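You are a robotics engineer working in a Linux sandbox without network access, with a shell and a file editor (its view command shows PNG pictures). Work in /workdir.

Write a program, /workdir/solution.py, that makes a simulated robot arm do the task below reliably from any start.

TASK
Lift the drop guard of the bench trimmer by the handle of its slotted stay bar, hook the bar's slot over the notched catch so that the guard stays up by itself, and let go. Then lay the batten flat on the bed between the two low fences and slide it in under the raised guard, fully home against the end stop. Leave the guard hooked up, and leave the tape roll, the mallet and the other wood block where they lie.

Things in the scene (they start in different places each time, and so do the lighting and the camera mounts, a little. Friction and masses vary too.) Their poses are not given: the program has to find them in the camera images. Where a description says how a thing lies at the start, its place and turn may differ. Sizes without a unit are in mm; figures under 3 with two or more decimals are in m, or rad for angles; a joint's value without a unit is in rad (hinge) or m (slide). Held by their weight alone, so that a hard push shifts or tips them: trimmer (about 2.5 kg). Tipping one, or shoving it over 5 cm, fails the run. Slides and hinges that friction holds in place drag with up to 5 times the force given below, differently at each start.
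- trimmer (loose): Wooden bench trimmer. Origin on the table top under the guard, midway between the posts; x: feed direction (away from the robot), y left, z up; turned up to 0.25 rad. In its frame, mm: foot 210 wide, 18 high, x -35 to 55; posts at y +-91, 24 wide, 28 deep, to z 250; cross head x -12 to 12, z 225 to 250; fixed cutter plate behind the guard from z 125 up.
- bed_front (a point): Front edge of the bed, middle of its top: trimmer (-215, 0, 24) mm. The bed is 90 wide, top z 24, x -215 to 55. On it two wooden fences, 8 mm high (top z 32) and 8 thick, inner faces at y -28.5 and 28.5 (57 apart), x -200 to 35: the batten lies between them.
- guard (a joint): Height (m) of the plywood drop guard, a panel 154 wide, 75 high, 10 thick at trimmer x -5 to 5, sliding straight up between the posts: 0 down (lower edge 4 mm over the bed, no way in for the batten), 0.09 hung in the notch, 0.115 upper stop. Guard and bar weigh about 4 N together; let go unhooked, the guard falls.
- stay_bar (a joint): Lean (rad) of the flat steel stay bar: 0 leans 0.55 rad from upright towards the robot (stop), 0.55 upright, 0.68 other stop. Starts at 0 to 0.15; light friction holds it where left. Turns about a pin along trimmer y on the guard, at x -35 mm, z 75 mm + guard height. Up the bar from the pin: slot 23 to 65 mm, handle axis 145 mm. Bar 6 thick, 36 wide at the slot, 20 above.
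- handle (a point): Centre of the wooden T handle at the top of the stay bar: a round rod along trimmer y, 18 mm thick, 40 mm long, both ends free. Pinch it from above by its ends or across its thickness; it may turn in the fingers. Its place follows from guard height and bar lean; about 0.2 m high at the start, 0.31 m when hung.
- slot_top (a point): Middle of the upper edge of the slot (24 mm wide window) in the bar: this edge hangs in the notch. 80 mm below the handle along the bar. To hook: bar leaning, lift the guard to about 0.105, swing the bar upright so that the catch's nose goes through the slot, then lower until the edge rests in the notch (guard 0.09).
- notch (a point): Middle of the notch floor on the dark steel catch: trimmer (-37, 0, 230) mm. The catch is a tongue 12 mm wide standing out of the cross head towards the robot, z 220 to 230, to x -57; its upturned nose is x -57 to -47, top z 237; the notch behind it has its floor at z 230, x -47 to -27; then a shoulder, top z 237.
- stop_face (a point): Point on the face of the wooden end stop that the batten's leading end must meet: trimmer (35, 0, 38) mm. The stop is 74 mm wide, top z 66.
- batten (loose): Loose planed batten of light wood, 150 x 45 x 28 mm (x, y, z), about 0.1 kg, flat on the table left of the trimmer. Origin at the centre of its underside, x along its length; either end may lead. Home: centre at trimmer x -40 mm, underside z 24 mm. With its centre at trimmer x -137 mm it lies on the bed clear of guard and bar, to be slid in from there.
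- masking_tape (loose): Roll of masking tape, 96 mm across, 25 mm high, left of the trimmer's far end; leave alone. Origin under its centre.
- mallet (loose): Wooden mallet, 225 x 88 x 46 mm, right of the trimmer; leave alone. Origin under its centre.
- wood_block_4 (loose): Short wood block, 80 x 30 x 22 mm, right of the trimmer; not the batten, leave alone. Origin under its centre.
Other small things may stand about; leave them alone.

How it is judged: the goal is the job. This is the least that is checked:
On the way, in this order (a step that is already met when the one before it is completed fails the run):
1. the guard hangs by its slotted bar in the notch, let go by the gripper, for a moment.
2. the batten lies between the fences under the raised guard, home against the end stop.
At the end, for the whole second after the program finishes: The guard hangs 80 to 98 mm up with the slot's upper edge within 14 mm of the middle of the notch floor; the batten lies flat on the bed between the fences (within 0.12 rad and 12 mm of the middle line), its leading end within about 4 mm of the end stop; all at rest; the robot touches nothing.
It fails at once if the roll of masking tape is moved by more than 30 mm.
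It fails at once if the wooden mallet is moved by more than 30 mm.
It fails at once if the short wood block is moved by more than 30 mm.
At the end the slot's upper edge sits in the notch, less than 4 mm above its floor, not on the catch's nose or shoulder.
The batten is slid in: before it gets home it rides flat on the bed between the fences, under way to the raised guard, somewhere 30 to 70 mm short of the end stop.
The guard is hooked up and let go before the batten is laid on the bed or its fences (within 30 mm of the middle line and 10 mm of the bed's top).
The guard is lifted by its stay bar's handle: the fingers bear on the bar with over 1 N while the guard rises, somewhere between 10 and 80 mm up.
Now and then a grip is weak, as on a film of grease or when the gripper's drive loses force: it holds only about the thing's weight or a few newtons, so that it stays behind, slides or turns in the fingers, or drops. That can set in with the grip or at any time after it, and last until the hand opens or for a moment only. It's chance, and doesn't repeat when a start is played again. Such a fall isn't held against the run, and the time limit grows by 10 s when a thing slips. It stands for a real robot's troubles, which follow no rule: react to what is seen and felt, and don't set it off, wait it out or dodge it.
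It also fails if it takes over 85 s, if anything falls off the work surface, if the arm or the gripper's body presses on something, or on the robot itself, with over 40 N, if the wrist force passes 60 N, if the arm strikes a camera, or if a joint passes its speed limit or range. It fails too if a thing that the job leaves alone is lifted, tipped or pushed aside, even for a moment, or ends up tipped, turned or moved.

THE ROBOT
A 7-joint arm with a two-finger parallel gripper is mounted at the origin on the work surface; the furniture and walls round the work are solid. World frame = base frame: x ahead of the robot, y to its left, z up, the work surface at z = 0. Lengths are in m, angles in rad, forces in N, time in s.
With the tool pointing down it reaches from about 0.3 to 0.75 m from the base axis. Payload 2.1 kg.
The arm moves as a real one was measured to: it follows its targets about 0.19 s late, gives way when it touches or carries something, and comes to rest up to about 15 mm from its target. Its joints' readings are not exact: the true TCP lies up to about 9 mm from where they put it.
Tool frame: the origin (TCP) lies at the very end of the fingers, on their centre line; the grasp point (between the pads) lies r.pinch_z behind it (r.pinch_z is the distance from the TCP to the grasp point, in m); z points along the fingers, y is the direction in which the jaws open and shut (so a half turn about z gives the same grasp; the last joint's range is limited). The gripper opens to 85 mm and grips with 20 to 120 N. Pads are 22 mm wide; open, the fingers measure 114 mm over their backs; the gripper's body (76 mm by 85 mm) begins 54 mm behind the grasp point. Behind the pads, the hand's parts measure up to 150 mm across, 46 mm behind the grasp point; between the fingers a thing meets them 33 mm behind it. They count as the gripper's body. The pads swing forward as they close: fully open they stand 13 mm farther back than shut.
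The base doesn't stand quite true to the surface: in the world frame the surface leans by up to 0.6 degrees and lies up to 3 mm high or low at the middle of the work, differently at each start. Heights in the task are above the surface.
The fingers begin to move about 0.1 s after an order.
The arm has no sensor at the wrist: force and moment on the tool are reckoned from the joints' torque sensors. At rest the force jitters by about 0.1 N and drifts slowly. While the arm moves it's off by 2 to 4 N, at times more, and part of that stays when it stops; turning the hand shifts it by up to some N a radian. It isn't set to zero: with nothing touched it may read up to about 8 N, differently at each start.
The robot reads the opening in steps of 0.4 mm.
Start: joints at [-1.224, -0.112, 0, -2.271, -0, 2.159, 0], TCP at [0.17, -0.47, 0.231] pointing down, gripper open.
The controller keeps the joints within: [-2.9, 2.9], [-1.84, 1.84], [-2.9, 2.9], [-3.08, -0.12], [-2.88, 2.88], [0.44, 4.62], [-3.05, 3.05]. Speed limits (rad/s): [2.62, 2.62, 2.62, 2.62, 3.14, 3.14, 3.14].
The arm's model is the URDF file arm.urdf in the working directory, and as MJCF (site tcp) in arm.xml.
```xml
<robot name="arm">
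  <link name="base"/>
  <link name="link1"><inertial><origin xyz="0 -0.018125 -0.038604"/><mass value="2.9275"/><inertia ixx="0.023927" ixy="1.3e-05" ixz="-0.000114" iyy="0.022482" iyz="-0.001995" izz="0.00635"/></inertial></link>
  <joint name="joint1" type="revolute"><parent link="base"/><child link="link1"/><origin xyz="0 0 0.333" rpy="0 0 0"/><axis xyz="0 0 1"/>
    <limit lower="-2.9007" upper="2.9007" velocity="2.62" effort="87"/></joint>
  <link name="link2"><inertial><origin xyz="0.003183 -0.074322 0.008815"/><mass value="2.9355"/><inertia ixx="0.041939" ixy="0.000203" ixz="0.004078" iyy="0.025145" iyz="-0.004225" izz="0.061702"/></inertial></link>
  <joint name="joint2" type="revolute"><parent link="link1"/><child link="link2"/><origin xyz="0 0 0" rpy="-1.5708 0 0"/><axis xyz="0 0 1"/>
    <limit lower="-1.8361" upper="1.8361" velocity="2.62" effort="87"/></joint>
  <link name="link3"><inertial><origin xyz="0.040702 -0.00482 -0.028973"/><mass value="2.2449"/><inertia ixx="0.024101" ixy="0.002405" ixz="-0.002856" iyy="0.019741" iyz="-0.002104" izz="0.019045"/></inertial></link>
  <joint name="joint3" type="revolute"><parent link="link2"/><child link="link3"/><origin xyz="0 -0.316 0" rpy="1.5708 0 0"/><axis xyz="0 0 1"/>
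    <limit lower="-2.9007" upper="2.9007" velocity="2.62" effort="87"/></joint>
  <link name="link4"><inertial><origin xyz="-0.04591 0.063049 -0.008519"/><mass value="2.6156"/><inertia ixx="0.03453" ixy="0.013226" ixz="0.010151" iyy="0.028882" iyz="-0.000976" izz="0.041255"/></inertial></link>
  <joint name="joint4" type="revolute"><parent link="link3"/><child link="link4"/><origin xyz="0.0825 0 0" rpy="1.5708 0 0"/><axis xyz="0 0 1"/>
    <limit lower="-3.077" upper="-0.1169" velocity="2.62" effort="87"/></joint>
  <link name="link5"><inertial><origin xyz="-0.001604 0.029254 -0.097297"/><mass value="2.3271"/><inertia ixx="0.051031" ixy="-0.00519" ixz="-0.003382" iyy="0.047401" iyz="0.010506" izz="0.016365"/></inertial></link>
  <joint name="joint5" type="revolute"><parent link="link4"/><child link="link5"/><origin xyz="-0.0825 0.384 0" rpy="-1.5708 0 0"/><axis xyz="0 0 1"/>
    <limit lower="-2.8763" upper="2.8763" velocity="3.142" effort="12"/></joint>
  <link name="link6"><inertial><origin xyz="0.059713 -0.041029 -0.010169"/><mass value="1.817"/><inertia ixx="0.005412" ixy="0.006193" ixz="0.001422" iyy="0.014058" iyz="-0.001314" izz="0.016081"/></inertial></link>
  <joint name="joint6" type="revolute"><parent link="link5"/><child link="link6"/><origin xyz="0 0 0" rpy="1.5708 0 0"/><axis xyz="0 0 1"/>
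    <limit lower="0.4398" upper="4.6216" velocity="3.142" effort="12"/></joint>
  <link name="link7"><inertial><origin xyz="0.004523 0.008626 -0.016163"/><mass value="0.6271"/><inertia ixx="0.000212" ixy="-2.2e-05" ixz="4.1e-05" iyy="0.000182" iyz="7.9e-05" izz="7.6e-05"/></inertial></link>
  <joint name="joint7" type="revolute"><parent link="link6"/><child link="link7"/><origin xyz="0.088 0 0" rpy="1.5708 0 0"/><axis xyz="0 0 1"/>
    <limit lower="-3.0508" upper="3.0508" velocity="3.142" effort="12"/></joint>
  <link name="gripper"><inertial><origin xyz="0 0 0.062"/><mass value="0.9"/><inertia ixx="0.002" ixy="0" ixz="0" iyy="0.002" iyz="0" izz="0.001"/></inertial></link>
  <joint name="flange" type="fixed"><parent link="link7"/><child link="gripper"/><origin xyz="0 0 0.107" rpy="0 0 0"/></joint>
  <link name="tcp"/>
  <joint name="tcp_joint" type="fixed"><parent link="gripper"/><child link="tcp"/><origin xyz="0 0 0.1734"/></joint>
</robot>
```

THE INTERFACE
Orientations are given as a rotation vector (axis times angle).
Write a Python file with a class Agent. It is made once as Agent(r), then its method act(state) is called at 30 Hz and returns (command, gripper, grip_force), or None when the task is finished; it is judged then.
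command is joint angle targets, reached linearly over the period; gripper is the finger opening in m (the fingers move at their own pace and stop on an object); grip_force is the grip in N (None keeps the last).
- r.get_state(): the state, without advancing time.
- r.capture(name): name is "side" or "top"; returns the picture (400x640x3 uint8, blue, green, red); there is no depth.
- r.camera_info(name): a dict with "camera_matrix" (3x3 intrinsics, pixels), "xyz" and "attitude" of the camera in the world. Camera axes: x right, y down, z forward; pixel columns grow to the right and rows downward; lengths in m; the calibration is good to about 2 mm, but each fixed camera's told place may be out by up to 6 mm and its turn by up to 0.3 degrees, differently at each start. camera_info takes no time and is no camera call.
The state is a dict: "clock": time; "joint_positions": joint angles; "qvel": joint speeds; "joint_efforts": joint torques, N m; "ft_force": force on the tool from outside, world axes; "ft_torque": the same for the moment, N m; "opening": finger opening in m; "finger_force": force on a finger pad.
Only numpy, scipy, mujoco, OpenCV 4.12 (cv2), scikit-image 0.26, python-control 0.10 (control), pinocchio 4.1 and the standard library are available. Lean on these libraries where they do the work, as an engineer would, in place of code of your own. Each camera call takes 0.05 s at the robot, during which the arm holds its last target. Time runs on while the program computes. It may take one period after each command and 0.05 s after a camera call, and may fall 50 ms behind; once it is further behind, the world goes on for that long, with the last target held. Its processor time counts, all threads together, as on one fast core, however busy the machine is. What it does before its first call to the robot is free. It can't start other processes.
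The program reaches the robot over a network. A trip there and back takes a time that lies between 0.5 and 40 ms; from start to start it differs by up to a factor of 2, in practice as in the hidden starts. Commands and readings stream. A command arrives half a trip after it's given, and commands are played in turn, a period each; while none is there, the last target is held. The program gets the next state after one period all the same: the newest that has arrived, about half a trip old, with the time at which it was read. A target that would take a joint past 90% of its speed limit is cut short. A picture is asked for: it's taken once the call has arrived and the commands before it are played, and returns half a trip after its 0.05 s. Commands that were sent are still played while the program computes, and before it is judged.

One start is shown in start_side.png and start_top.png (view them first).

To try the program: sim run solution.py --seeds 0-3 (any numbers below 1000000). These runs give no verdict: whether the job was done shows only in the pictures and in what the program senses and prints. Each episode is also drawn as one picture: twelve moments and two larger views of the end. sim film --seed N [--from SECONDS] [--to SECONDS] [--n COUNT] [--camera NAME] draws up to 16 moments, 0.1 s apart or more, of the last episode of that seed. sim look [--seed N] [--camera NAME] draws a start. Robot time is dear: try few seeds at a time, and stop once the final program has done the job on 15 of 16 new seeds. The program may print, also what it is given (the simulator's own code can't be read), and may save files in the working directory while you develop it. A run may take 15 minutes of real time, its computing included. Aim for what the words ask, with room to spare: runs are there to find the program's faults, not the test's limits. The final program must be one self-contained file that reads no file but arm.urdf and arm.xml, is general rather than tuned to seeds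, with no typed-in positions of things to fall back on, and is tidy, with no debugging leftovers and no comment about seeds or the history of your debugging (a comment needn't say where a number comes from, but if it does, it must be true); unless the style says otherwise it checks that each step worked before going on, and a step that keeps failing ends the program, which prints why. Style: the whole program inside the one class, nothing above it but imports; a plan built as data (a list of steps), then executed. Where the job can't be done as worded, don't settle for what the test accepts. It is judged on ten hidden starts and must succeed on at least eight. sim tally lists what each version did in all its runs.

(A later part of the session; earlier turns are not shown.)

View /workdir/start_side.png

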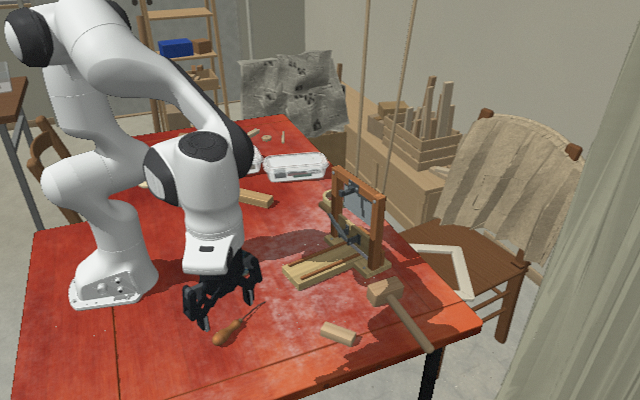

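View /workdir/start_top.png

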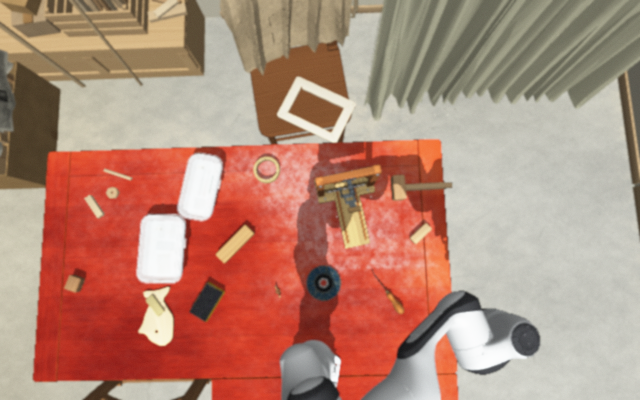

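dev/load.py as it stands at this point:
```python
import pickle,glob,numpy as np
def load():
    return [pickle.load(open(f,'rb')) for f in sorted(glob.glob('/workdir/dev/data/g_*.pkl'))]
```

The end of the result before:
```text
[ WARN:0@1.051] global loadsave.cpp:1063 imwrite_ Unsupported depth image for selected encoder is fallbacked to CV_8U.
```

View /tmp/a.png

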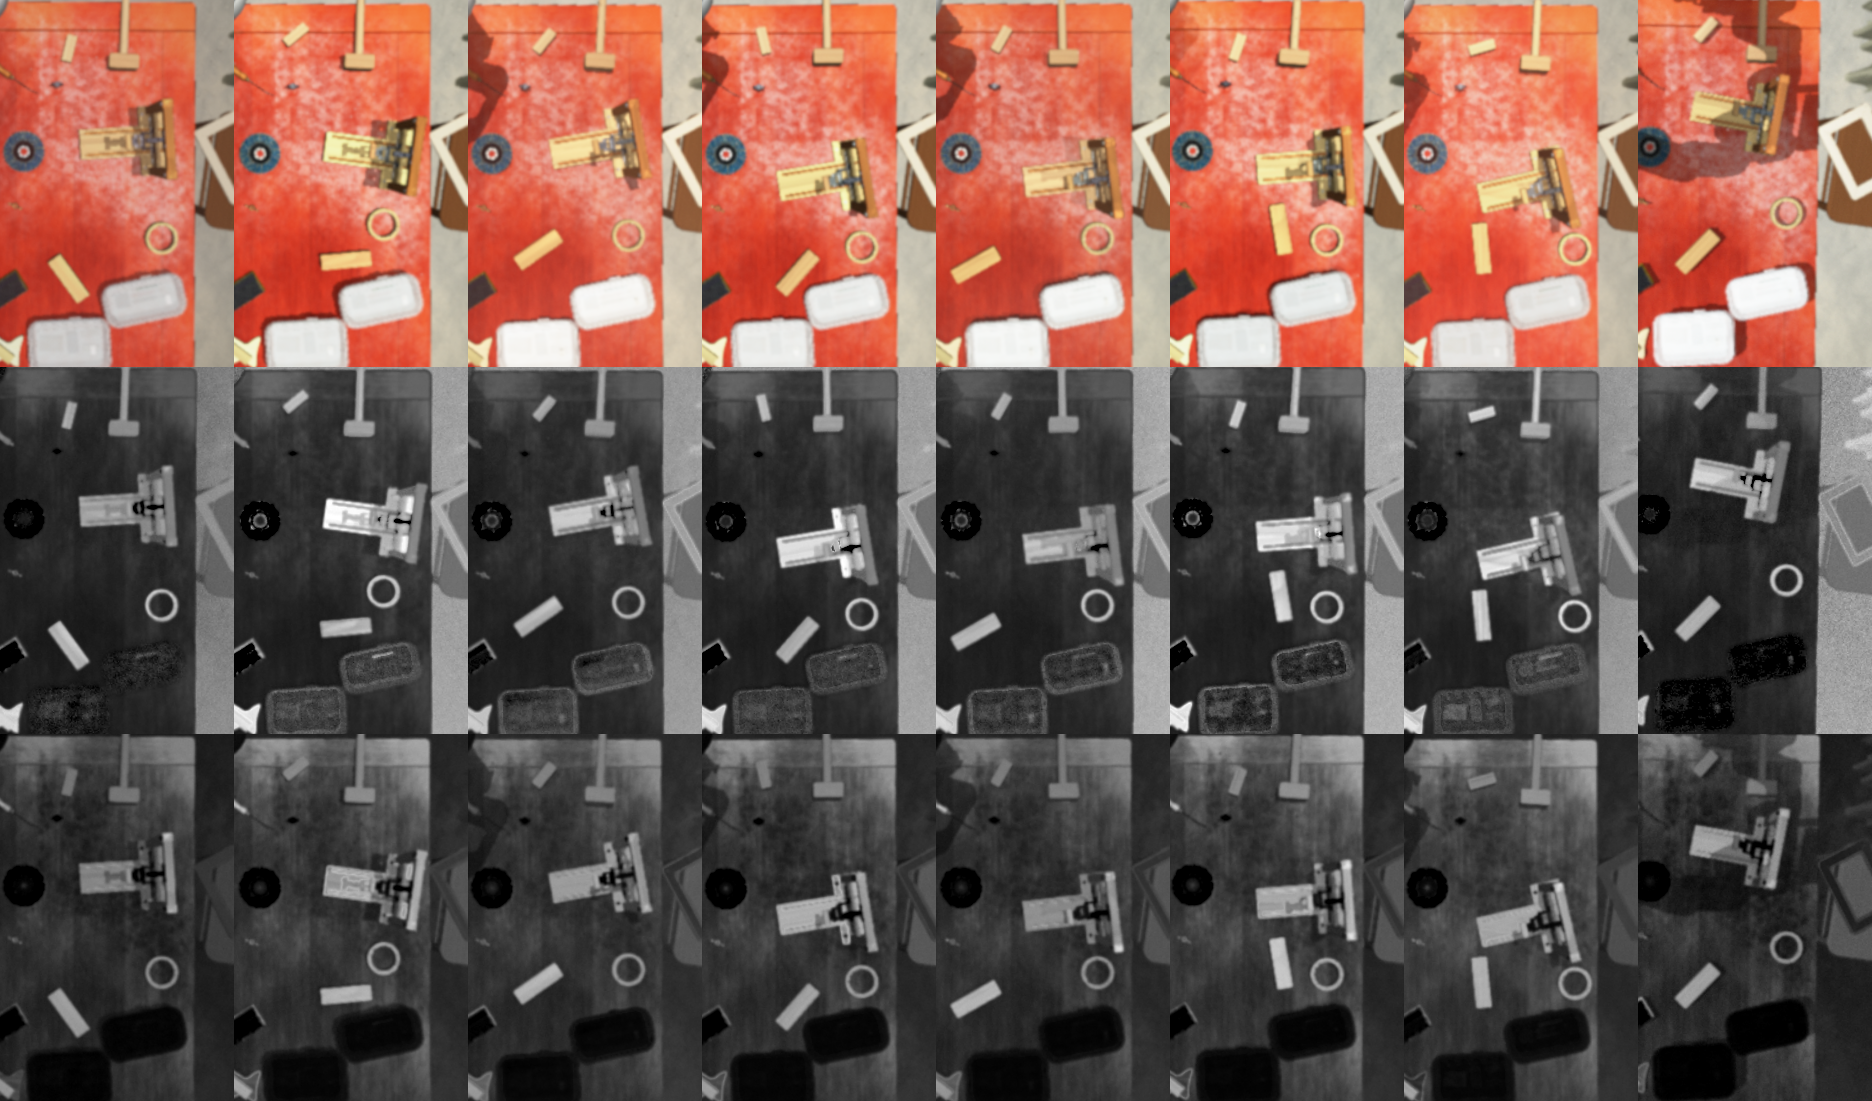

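```bash
cd /workdir/dev; cat > p2.py <<'E'
from load import *
import cv2, itertools, time, mujoco
from scipy.spatial.transform import Rotation as Ro
from scipy import ndimage as ni, optimize as op
D=load()
def proj(info,P):
    if 'R' not in info: info['R']=Ro.from_rotvec(info['attitude']).as_matrix()
    c=(P-info['xyz'])@info['R']
    h=c@info['camera_matrix'].T; return h[...,:2]/h[...,2:]
def hue(im):
    B,G,R=cv2.split(im); return np.clip((G-B)/(np.abs(R-B)+10),0,1)
STEP=.003
def coarse(im,info,z,rects,yaws):
    xs,ys=np.arange(.15,.95,STEP),np.arange(-.55,.65,STEP)
    X,Y=np.meshgrid(xs,ys)
    uv=proj(info,np.dstack([X,Y,X*0+z])).astype(np.float32)
    h=cv2.remap(hue(im),uv,None,cv2.INTER_LINEAR)
    h=np.clip((h-.25)/.2,0,1)
    best=(-1,)
    n=int(np.abs(rects).max()/STEP+10); g=np.arange(-n,n+1)*STEP; U,V=np.meshgrid(g,g)
    for a in yaws:
        u=U*np.cos(a)+V*np.sin(a); v=-U*np.sin(a)+V*np.cos(a)
        ins=np.any([(u>r[0])&(u<r[1])&(abs(v)<r[2]) for r in rects],0)
        ring=ni.binary_dilation(ins,iterations=5)&~ins
        if len(rects)>1: ring&=u<-.035
        s=cv2.filter2D(h,-1,(ins/ins.sum()-ring/ring.sum()).astype(np.float32))
        _,m,_,(i,j)=cv2.minMaxLoc(s)
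        if m>best[0]: best=(m,xs[i],ys[j],a)
    return best
BOX={'trimmer':[(-35,55,-105,105,0,18),(-215,55,-45,45,0,24),(-200,35,28.5,36.5,24,32),(-200,35,-36.5,-28.5,24,32),
 (-14,14,79,103,18,250),(-14,14,-103,-79,18,250),(-12,12,-79,79,225,250),(-57,-12,-6,6,220,230),(-57,-47,-6,6,230,237),(-27,-12,-6,6,230,237),(7,10,-79,79,125,225),(35,55,-37,37,24,66)],
 'guard':[(-5,5,-77,77,28,103)],
 'bar':[(-3,3,-18,-12,-8,72),(-3,3,12,18,-8,72),(-3,3,-12,12,-8,23),(-3,3,-12,12,65,72),(-3,3,-10,10,72,140),(-8,8,-20,20,137,153)]}
def geoms(n):
    s=''
    for b in BOX[n]:
        b=np.reshape(b,(3,2))/1e3; s+='<geom type="box" pos="%f %f %f" size="%f %f %f"/>'%(*b.mean(1),*(b[:,1]-b[:,0])/2)
    return s
def build():
  global M,d_
  M=mujoco.MjModel.from_xml_string(f'''<mujoco><compiler angle="radian"/><worldbody><body name="trimmer"><joint type="slide" axis="1 0 0"/><joint type="slide" axis="0 1 0"/><joint type="slide" axis="0 0 1"/><joint axis="0 0 1"/>{geoms('trimmer')}
<body name="guard"><joint type="slide" axis="0 0 1"/>{geoms('guard')}<body name="bar" pos="-.035 0 .075" euler="0 -.55 0"><joint axis="0 1 0"/>{geoms('bar')}</body></body></body></worldbody></mujoco>''')
  d_=mujoco.MjData(M)
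build()
def samples(q,info,bodies):
    d_.qpos[:]=q; mujoco.mj_kinematics(M,d_); mujoco.mj_comPos(M,d_)
    G,P,T=[],[],[]
    for g in range(M.ngeom):
        if M.geom_bodyid[g] not in bodies: continue
        s=M.geom_size[g]
        for ax in range(3):
            n=int(2*s[ax]/.004)
            if n<2: continue
            for a,b in itertools.product((-1,1),repeat=2):
                p=np.tile(np.roll([0,a,b],ax)*(s+1e-4),(n,1)); p[:,ax]=np.linspace(-1,1,n+2)[1:-1]*s[ax]
                P.append(p);T.append(np.tile(np.eye(3)[ax],(n,1)));G+=[g]*n
    G=np.array(G);P=np.vstack(P);T=np.vstack(T)
    Rm=d_.geom_xmat.reshape(-1,3,3)[G]
    W=d_.geom_xpos[G]+np.einsum('nij,nj->ni',Rm,P); Tw=np.einsum('nij,nj->ni',Rm,T)
    ray=W-info['xyz']; L=np.linalg.norm(ray,axis=1)
    gid=np.zeros(len(L),np.int32); dist=np.zeros(len(L))
    mujoco.mj_multiRay(M,d_,info['xyz'],(ray/L[:,None]).ravel(),None,1,-1,gid,dist,None,len(L),10.)
    ok=(dist<0)|(dist>L-.001)
    t=proj(info,W+Tw*.001)-proj(info,W); w=np.linalg.norm(t,axis=1)
    n=np.c_[-t[:,1],t[:,0]]/w[:,None]
    return G[ok],P[ok],n[ok],w[ok]
def world(q,G,P):
    d_.qpos[:]=q; mujoco.mj_kinematics(M,d_)
    return d_.geom_xpos[G]+np.einsum('nij,nj->ni',d_.geom_xmat.reshape(-1,3,3)[G],P)
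def grads(im,sig):
    f=np.dstack([np.log(im.mean(2)+20),hue(im)*2,(im[...,2]-im[...,0])/(im.sum(2)+30)*3]).astype(np.float32)
    f=cv2.GaussianBlur(f,(0,0),sig)
    f=cv2.resize(f,None,fx=1,fy=1)
    return np.gradient(f,axis=1),np.gradient(f,axis=0)
def score(q,info,S,Gr):
    G,P,n,w=S
    uv=proj(info,world(q,G,P)).astype(np.float32)[None]
    g=cv2.remap(Gr[0],uv,None,cv2.INTER_CUBIC)[0]*n[:,:1]+cv2.remap(Gr[1],uv,None,cv2.INTER_CUBIC)[0]*n[:,1:]
    e=(g*g).sum(1)
    return (w*e/(e+.15**2)).sum()/w.sum()
def fit(q,im,info,bodies,free,span):
    q=np.array(q,float)
    for sig,k in ((1.5,1),(.6,.3)):
        S=samples(q,info,bodies); Gr=grads(im,sig)
        def f(v):
            p=q.copy(); p[free]+=v*span; return -score(p,info,S,Gr)
        n=len(free)
        v0=np.zeros(n)
        if k==1: v0=min((np.array(v) for v in itertools.product(np.linspace(-1,1,7),repeat=n)),key=f)
        r=op.minimize(f,v0,method='Nelder-Mead',options=dict(initial_simplex=v0+np.vstack([np.zeros(n),np.eye(n)*.2*k]),xatol=.01,fatol=1e-4))
        q[free]+=r.x*span
    return q,-r.fun
def overlay(im,info,q,bodies=(1,2,3),z=5,half=(70,75)):
    G,P,n,w=samples(q,info,bodies); uv=proj(info,world(q,G,P))
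    c=((uv.min(0)+uv.max(0))/2).astype(int)-half
    o=cv2.resize(im[c[1]:c[1]+2*half[1],c[0]:c[0]+2*half[0]].astype(np.uint8),None,fx=z,fy=z,interpolation=cv2.INTER_CUBIC)
    for p in (uv-c+.5)*z-.5: cv2.circle(o,tuple(np.round(p).astype(int)),1,(255,255,0),-1)
    return o
if __name__=='__main__':
  np.set_printoptions(precision=1,suppress=True)
  out=[];Q=[]
  for k,d in enumerate(D):
    t0=time.process_time()
    im={n:np.mean(d[n],0).astype(np.float32) for n in('top','side')}
    c=coarse(im['top'],d['top_info'],.024,[(-.215,0,.045),(-.035,.03,.105)],np.arange(-.32,.33,.04))
    b=coarse(im['top'],d['top_info'],.028,[(-.075,.075,.0225)],np.arange(0,np.pi,.1))
    t1=time.process_time()
    q=[c[1],c[2],0,c[3],0,.07]
    qt,st=fit(q,im['top'],d['top_info'],[1],[0,1,3],np.array([.012,.008,.04]))
    qs,ss=fit(qt,im['side'],d['side_info'],[1],[0,1,3],np.array([.018,.024,.02]))
    qs,_=fit(qs,im['side'],d['side_info'],[1],[0,1,2],np.array([.002,.004,.004]))
    qs,sb=fit(qs,im['side'],d['side_info'],[3],[5],np.array([.09]))
    qt,sb2=fit(qt,im['top'],d['top_info'],[3],[5],np.array([.09]))
    print(k,'%.2f %.2f'%(c[0],b[0]),np.array(b[1:])*1e3,qt*1e3,(qs-qt)*1e3,'%.2f %.2f %.2f t %.2f %.2f'%(st,ss,sb,t1-t0,time.process_time()-t1))
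    out.append(np.vstack([overlay(im['top'],d['top_info'],qt,half=(55,55),z=6),overlay(im['side'],d['side_info'],qs,half=(66,66))]));Q.append((qt,qs))
  cv2.imwrite('/tmp/a.png',np.hstack([out[i] for i in (0,1,11)]))
  pickle.dump(Q,open('Q.pkl','wb'))
E
python -c "import mujoco;print(mujoco.__version__, mujoco.mj_multiRay.__doc__)"; OMP_NUM_THREADS=1 python p2.py
```

View /tmp/a.png

```text
3.10.0 mj_multiRay(m: mujoco._structs.MjModel, d: mujoco._structs.MjData, pnt: typing.Annotated[numpy.typing.NDArray[numpy.float64], "[3, 1]"], vec: typing.Annotated[numpy.typing.NDArray[numpy.float64], "[m, 1]"], geomgroup: typing.Annotated[numpy.typing.NDArray[numpy.uint8], "[6, 1]"] | None, flg_static: bool, bodyexclude: typing.SupportsInt | typing.SupportsIndex, geomid: typing.Annotated[numpy.typing.NDArray[numpy.int32], "[m, 1]", "flags.writeable"], dist: typing.Annotated[numpy.typing.NDArray[numpy.float64], "[m, 1]", "flags.writeable"], normal: typing.Annotated[numpy.typing.NDArray[numpy.float64], "[m, 1]", "flags.writeable"] | None, nray: typing.SupportsInt | typing.SupportsIndex, cutoff: typing.SupportsFloat | typing.SupportsIndex) -> None

Intersect multiple rays emanating from a single point, compute normals if given. Similar semantics to mj_ray, but vec, normal and dist are arrays. Geoms further than cutoff are ignored.

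0 0.82 0.87 [450. 188. 800.] [ 652.2 -122.2    0.   225.1    0.   126.8] [ 10.5  -9.6  -7.1 -19.8   0.  -17.2] 0.65 0.59 0.65 t 0.46 0.75
1 0.83 0.85 [402. 317. 600.] [ 631.  -112.2    0.  -247.5    0.   169.3] [  -6.6    7.5   -4.1   -0.1    0.  -140.2] 0.59 0.64 0.64 t 0.50 0.73
2 0.80 0.87 [ 420.  293. 3100.] [680.4 -13.1   0.   43.5   0.   18. ] [ 10.   12.6 -13.6  -3.1   0.  -26.7] 0.58 0.62 0.84 t 0.48 0.56
3 0.80 0.83 [450. 260. 200.] [ 686.   -25.5    0.  -208.5    0.    49.7] [-0.2 16.3 -2.7 -0.2  0.  16.9] 0.63 0.67 0.73 t 0.39 0.48
4 0.80 0.86 [ 465.  341. 2000.] [ 649.2 -155.9    0.  -209.9    0.   111.3] [ 5.2  1.  -2.2 -0.2  0.   3.8] 0.71 0.63 0.73 t 0.36 0.45
5 0.78 0.86 [ 360.  326. 2100.] [ 679.3  -59.4    0.  -114.8    0.   125.8] [  1.4   5.4  -0.3   6.5   0.  -49.1] 0.65 0.72 0.81 t 0.35 0.48
6 0.72 0.86 [405. 332. 900.] [655.6 -79.8   0.  -57.8   0.  108.5] [  5.1   9.4   0.4  -9.9   0.  -10.4] 0.52 0.63 0.78 t 0.35 0.44
7 0.79 0.89 [ 450.  260. 1900.] [ 684.1  -30.4    0.  -136.5    0.    38.1] [-1.7 13.7 -5.8  2.4  0.  -3.8] 0.61 0.63 0.68 t 0.33 0.47
8 0.81 0.88 [ 534.  278. 3100.] [686.1 -32.7   0.  141.3   0.   55.8] [-12.    4.8  -3.9 -11.4   0.  -14.6] 0.67 0.61 0.64 t 0.40 0.44
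9 0.76 0.84 [465. 206. 600.] [646.3   2.2   0.  141.4   0.  146.6] [ 0.9 -4.8 -3.8 -3.7  0.  -9.2] 0.63 0.60 0.64 t 0.31 0.47
10 0.79 0.87 [ 411.  245. 2500.] [ 660.7  -77.1    0.  -181.2    0.   183.4] [   0.3    9.    -0.2   -6.8    0.  -140.4] 0.54 0.50 0.62 t 0.35 0.50
11 0.83 0.89 [ 360.  335. 2100.] [ 627.8  -35.5    0.  -230.4    0.   155.4] [11.1 12.  -2.7  2.1  0.   3.4] 0.59 0.54 0.69 t 0.36 0.47
12 0.82 0.89 [ 486.  314. 2300.] [ 640.3   22.2    0.  -164.3    0.   101.8] [ -0.3  22.2 -13.5   9.    0.   11.2] 0.69 0.71 0.76 t 0.32 0.46
13 0.83 0.87 [ 384.  335. 1400.] [642.7 -27.8   0.  185.6   0.  238.5] [   3.     1.9  -10.5   -1.7    0.  -182.7] 0.61 0.59 0.67 t 0.46 0.69
14 0.82 0.86 [ 318.  293. 2600.] [ 678.6   19.6    0.  -122.1    0.    51.1] [-8.6  0.8 -1.2 -6.   0.  12.5] 0.55 0.64 0.77 t 0.48 0.76
15 0.76 0.88 [ 408.  164. 2200.] [639.1 -90.    0.  -69.2   0.   29.8] [ 2.1 -3.5 -4.1  2.9  0.   0.5] 0.52 0.60 0.70 t 0.48 0.77
16 0.80 0.89 [ 531.  185. 1400.] [675.2  -8.3   0.  -71.    0.  181. ] [  5.8   8.   -2.    4.8   0.  -36.7] 0.65 0.67 0.78 t 0.47 0.65
17 0.84 0.88 [468. 260. 800.] [ 672.6  -75.5    0.  -212.9    0.   150.1] [   0.2   10.8   -2.7    4.9    0.  -113.9] 0.57 0.65 0.66 t 0.49 0.73
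18 0.74 0.90 [ 432.  242. 1500.] [ 634.9   45.3    0.  -233.     0.    54.7] [  3.1   8.8 -12.5   0.    0.   19.5] 0.61 0.67 0.66 t 0.45 0.78
19 0.82 0.89 [ 438.  368. 2500.] [ 665.  -132.3    0.  -222.6    0.    21. ] [-0.  -1.9 -3.7  6.2  0.  -5. ] 0.63 0.65 0.65 t 0.50 0.70
```

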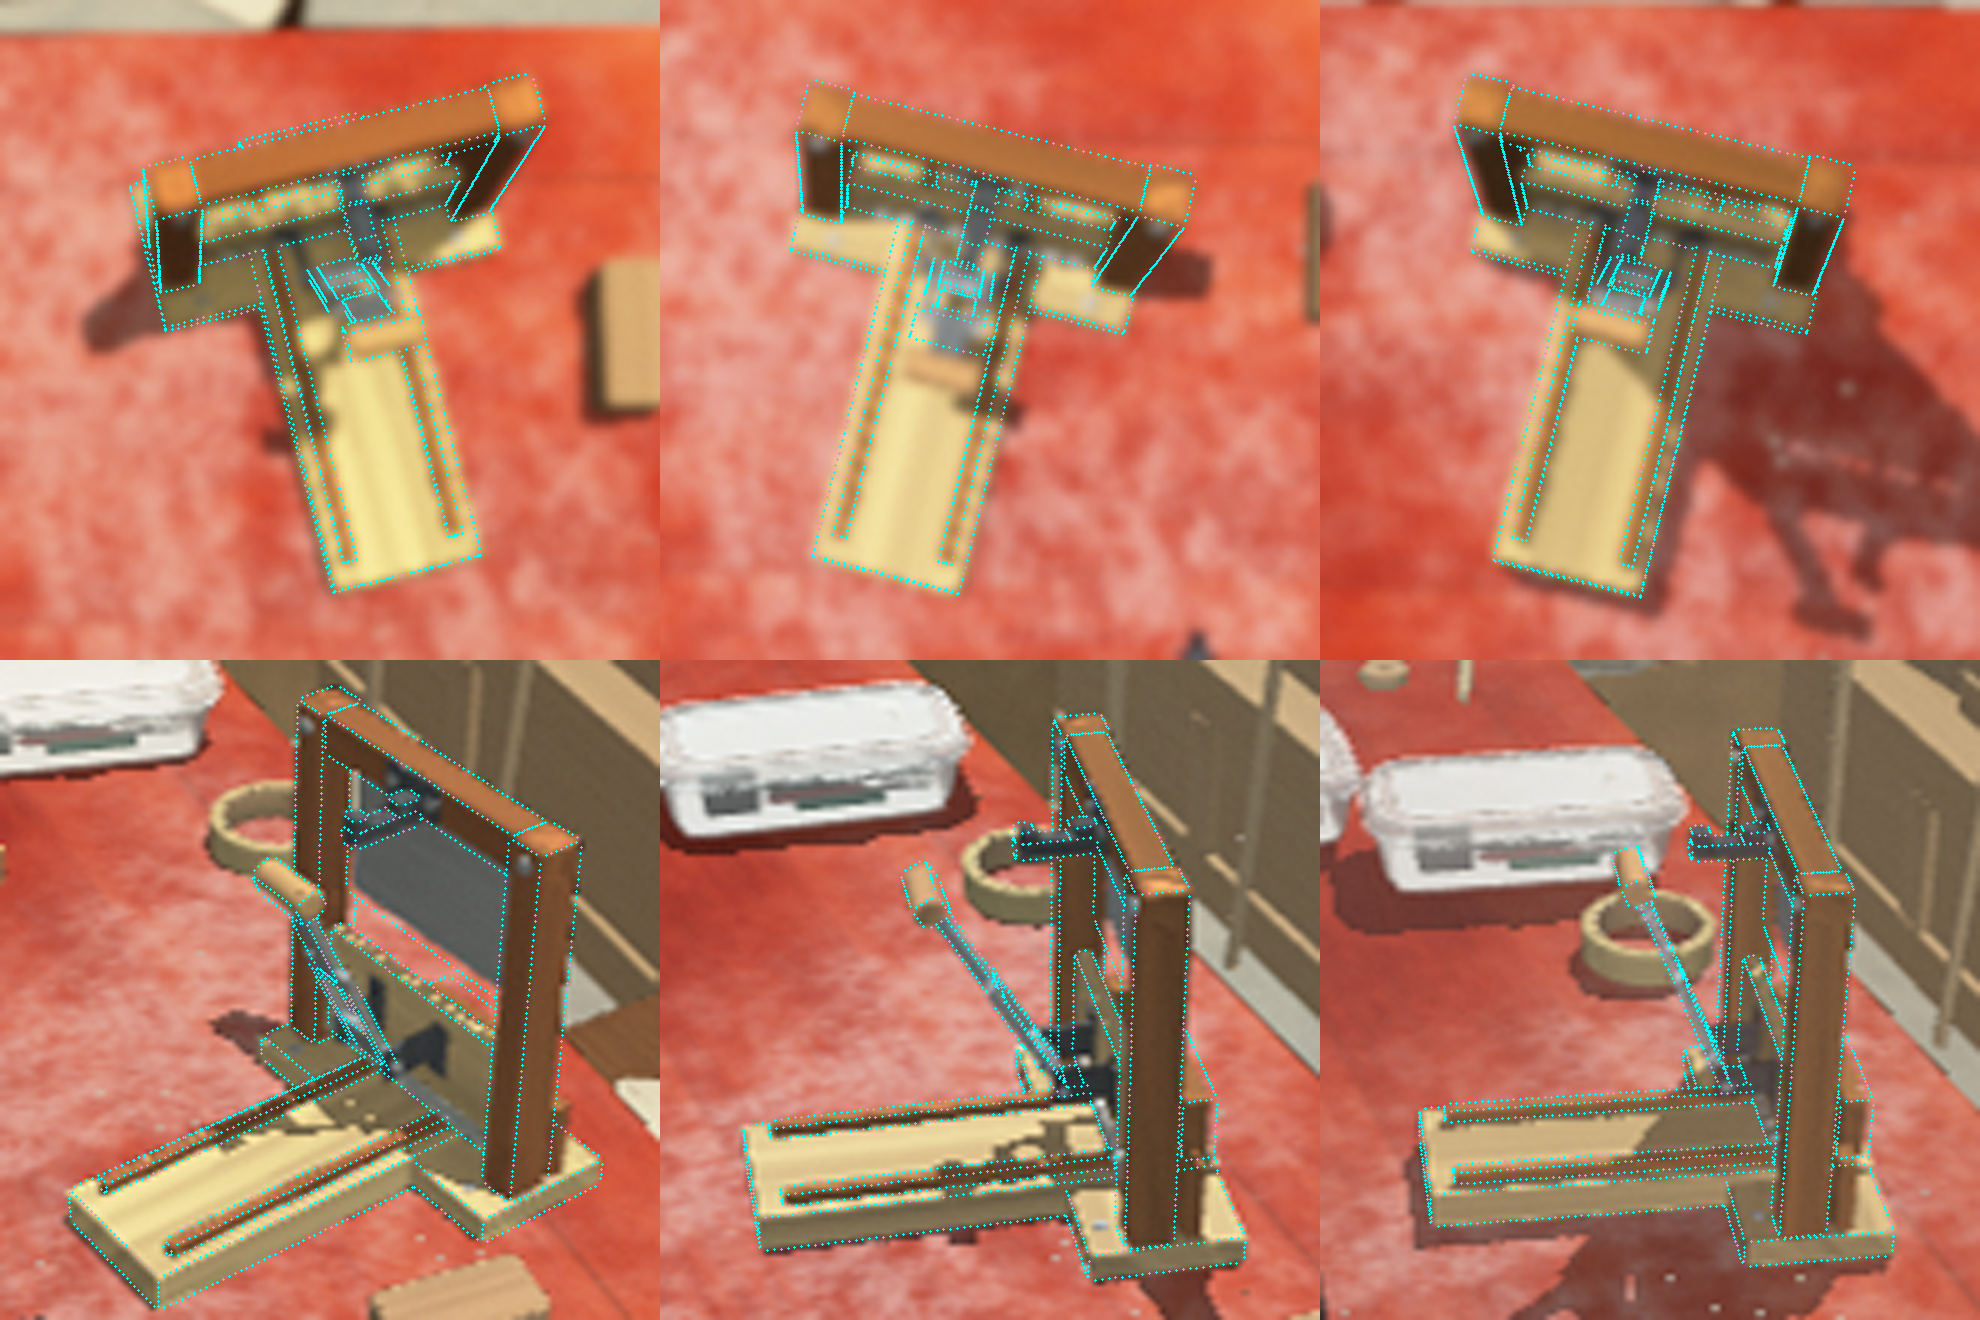

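```bash
cd /workdir; cat > dev/exp1.py <<'E'
import numpy as np, time, pickle, mujoco
from scipy.spatial.transform import Rotation as Ro
class Agent:
    def __init__(s,r):
        s.r=r; s.m=mujoco.MjModel.from_xml_path('arm.xml'); s.d=mujoco.MjData(s.m)
        s.g=s.run(); s.log=[]; s.pics=[]; s.grip=.085; s.tag=''
    def fk(s,q):
        s.d.qpos[:]=q; mujoco.mj_kinematics(s.m,s.d); mujoco.mj_comPos(s.m,s.d)
        J=np.zeros((6,7)); mujoco.mj_jacSite(s.m,s.d,J[:3],J[3:],0)
        return s.d.site_xpos[0].copy(),Ro.from_matrix(s.d.site_xmat[0].reshape(3,3)),J
    def ik(s,p,R,q):
        q=q.copy()
        for i in range(4):
            a,B,J=s.fk(q); e=np.r_[p-a,(R*B.inv()).as_rotvec(),-q[2]]
            q+=np.linalg.solve(np.vstack([J,np.eye(7)[2]]),e)
        return q
    def move(s,p,R,T,lin=False):
        p0,R0,_=s.fk(s.q); n=int(T*30); rv=(R*R0.inv()).as_rotvec()
        for i in range(1,n+1):
            u=i/n
            if not lin: u=u*u*(3-2*u)
            s.q=s.ik(p0+u*(np.array(p)-p0),Ro.from_rotvec(u*rv)*R0,s.q); yield
    def wait(s,T):
        for i in range(int(T*30)): yield
    def pic(s): s.pics.append((s.st,s.r.capture('side'),s.r.capture('top')))
    def run(s):
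        s.q=s.st['joint_positions'].copy(); R=Ro.from_rotvec([np.pi,0,0])
        yield from s.move([.35,-.25,.33],R,1.5)
        yield from s.move([.5,-.12,.30],R,1.5); yield from s.wait(1.2); s.pic()
        s.grip=.0; yield from s.wait(1.2); s.pic()
        s.tag='lines'
        for p,T in (([.5,-.12,.38],2),([.56,-.12,.38],2),([.56,-.12,.35],2),([.56,-.09,.35],2),([.5,-.12,.30],1)):
            yield from s.move(p,R,T,True); yield from s.wait(.8)
        s.tag='touch'
        yield from s.move([.45,.07,.30],R,1.5)
        yield from s.move([.45,.07,.04],R,1.5); yield from s.wait(.8); s.pic()
        yield from s.move([.45,.07,-.025],R,3,True); yield from s.wait(.8); s.pic()
        yield from s.move([.45,.07,.04],R,1.5,True); s.grip=.06; yield from s.wait(1); s.pic()
    def act(s,st):
        s.st=st
        try: next(s.g)
        except StopIteration:
            pickle.dump((s.log,s.pics,s.r.camera_info('side'),s.r.camera_info('top')),open('dev/data/e1.pkl','wb')); return None
        s.log.append((st,s.q.copy(),s.fk(s.q)[0],s.fk(st['joint_positions'])[0]))
        return s.q,s.grip,20
E
sim run dev/exp1.py --seeds 0; cat > dev/pl1.py <<'E'
import pickle,numpy as np,matplotlib.pyplot as plt,cv2
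L,P,si,ti=pickle.load(open('dev/data/e1.pkl','rb'))
t=np.array([l[0]['clock'] for l in L]); c=np.array([l[2] for l in L]); m=np.array([l[3] for l in L]); F=np.array([l[0]['ft_force'] for l in L])
qc=np.array([l[1] for l in L]); q=np.array([l[0]['joint_positions'] for l in L])
f,a=plt.subplots(6,1,figsize=(18,16),sharex=True)
a[0].plot(t,c,'--');a[0].plot(t,m);a[1].plot(t,(m-c)*1e3);a[1].set_ylim(-25,25);a[2].plot(t,F);a[3].plot(t,(q-qc));a[3].set_ylim(-.04,.04);a[3].legend(range(1,8));a[4].plot(t,[l[0]['opening'] for l in L])
a[5].plot(t[6:],(m[6:]-c[:-6])*1e3);a[5].set_ylim(-15,15)
for x in a:x.grid()
plt.tight_layout();plt.savefig('/tmp/a.png')
from scipy.spatial.transform import Rotation as Ro
o=[]
for st,s,tp in P:
    p=m[np.argmin(abs(t-st['clock']))]; h=si['camera_matrix']@((p-si['xyz'])@Ro.from_rotvec(si['attitude']).as_matrix()); u=h[:2]/h[2]; c0=u.astype(int)-(30,50)
    z=cv2.resize(s[c0[1]:c0[1]+70,c0[0]:c0[0]+60],None,fx=6,fy=6,interpolation=cv2.INTER_NEAREST); cv2.circle(z,tuple(((u-c0+.5)*6).astype(int)),3,(0,255,0),-1); o.append(z)
cv2.imwrite('/tmp/b.png',np.vstack([np.hstack(o),np.hstack([P[0][1][:,:600],P[0][2][:,:600],P[2][1][:,:600]])]))
E
python dev/pl1.py
```

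View /tmp/a.png

View /tmp/b.png

```text
seed 0: ran (30.38 s)
  peaks (forces smoothed over 0.04 s; joint_speed as a share of its limit): {'wrist_N': 28.19, 'joint_speed': 0.24}
seed 0 drawn, picture: /workdir/pics/film_21_0.png
1 run
```

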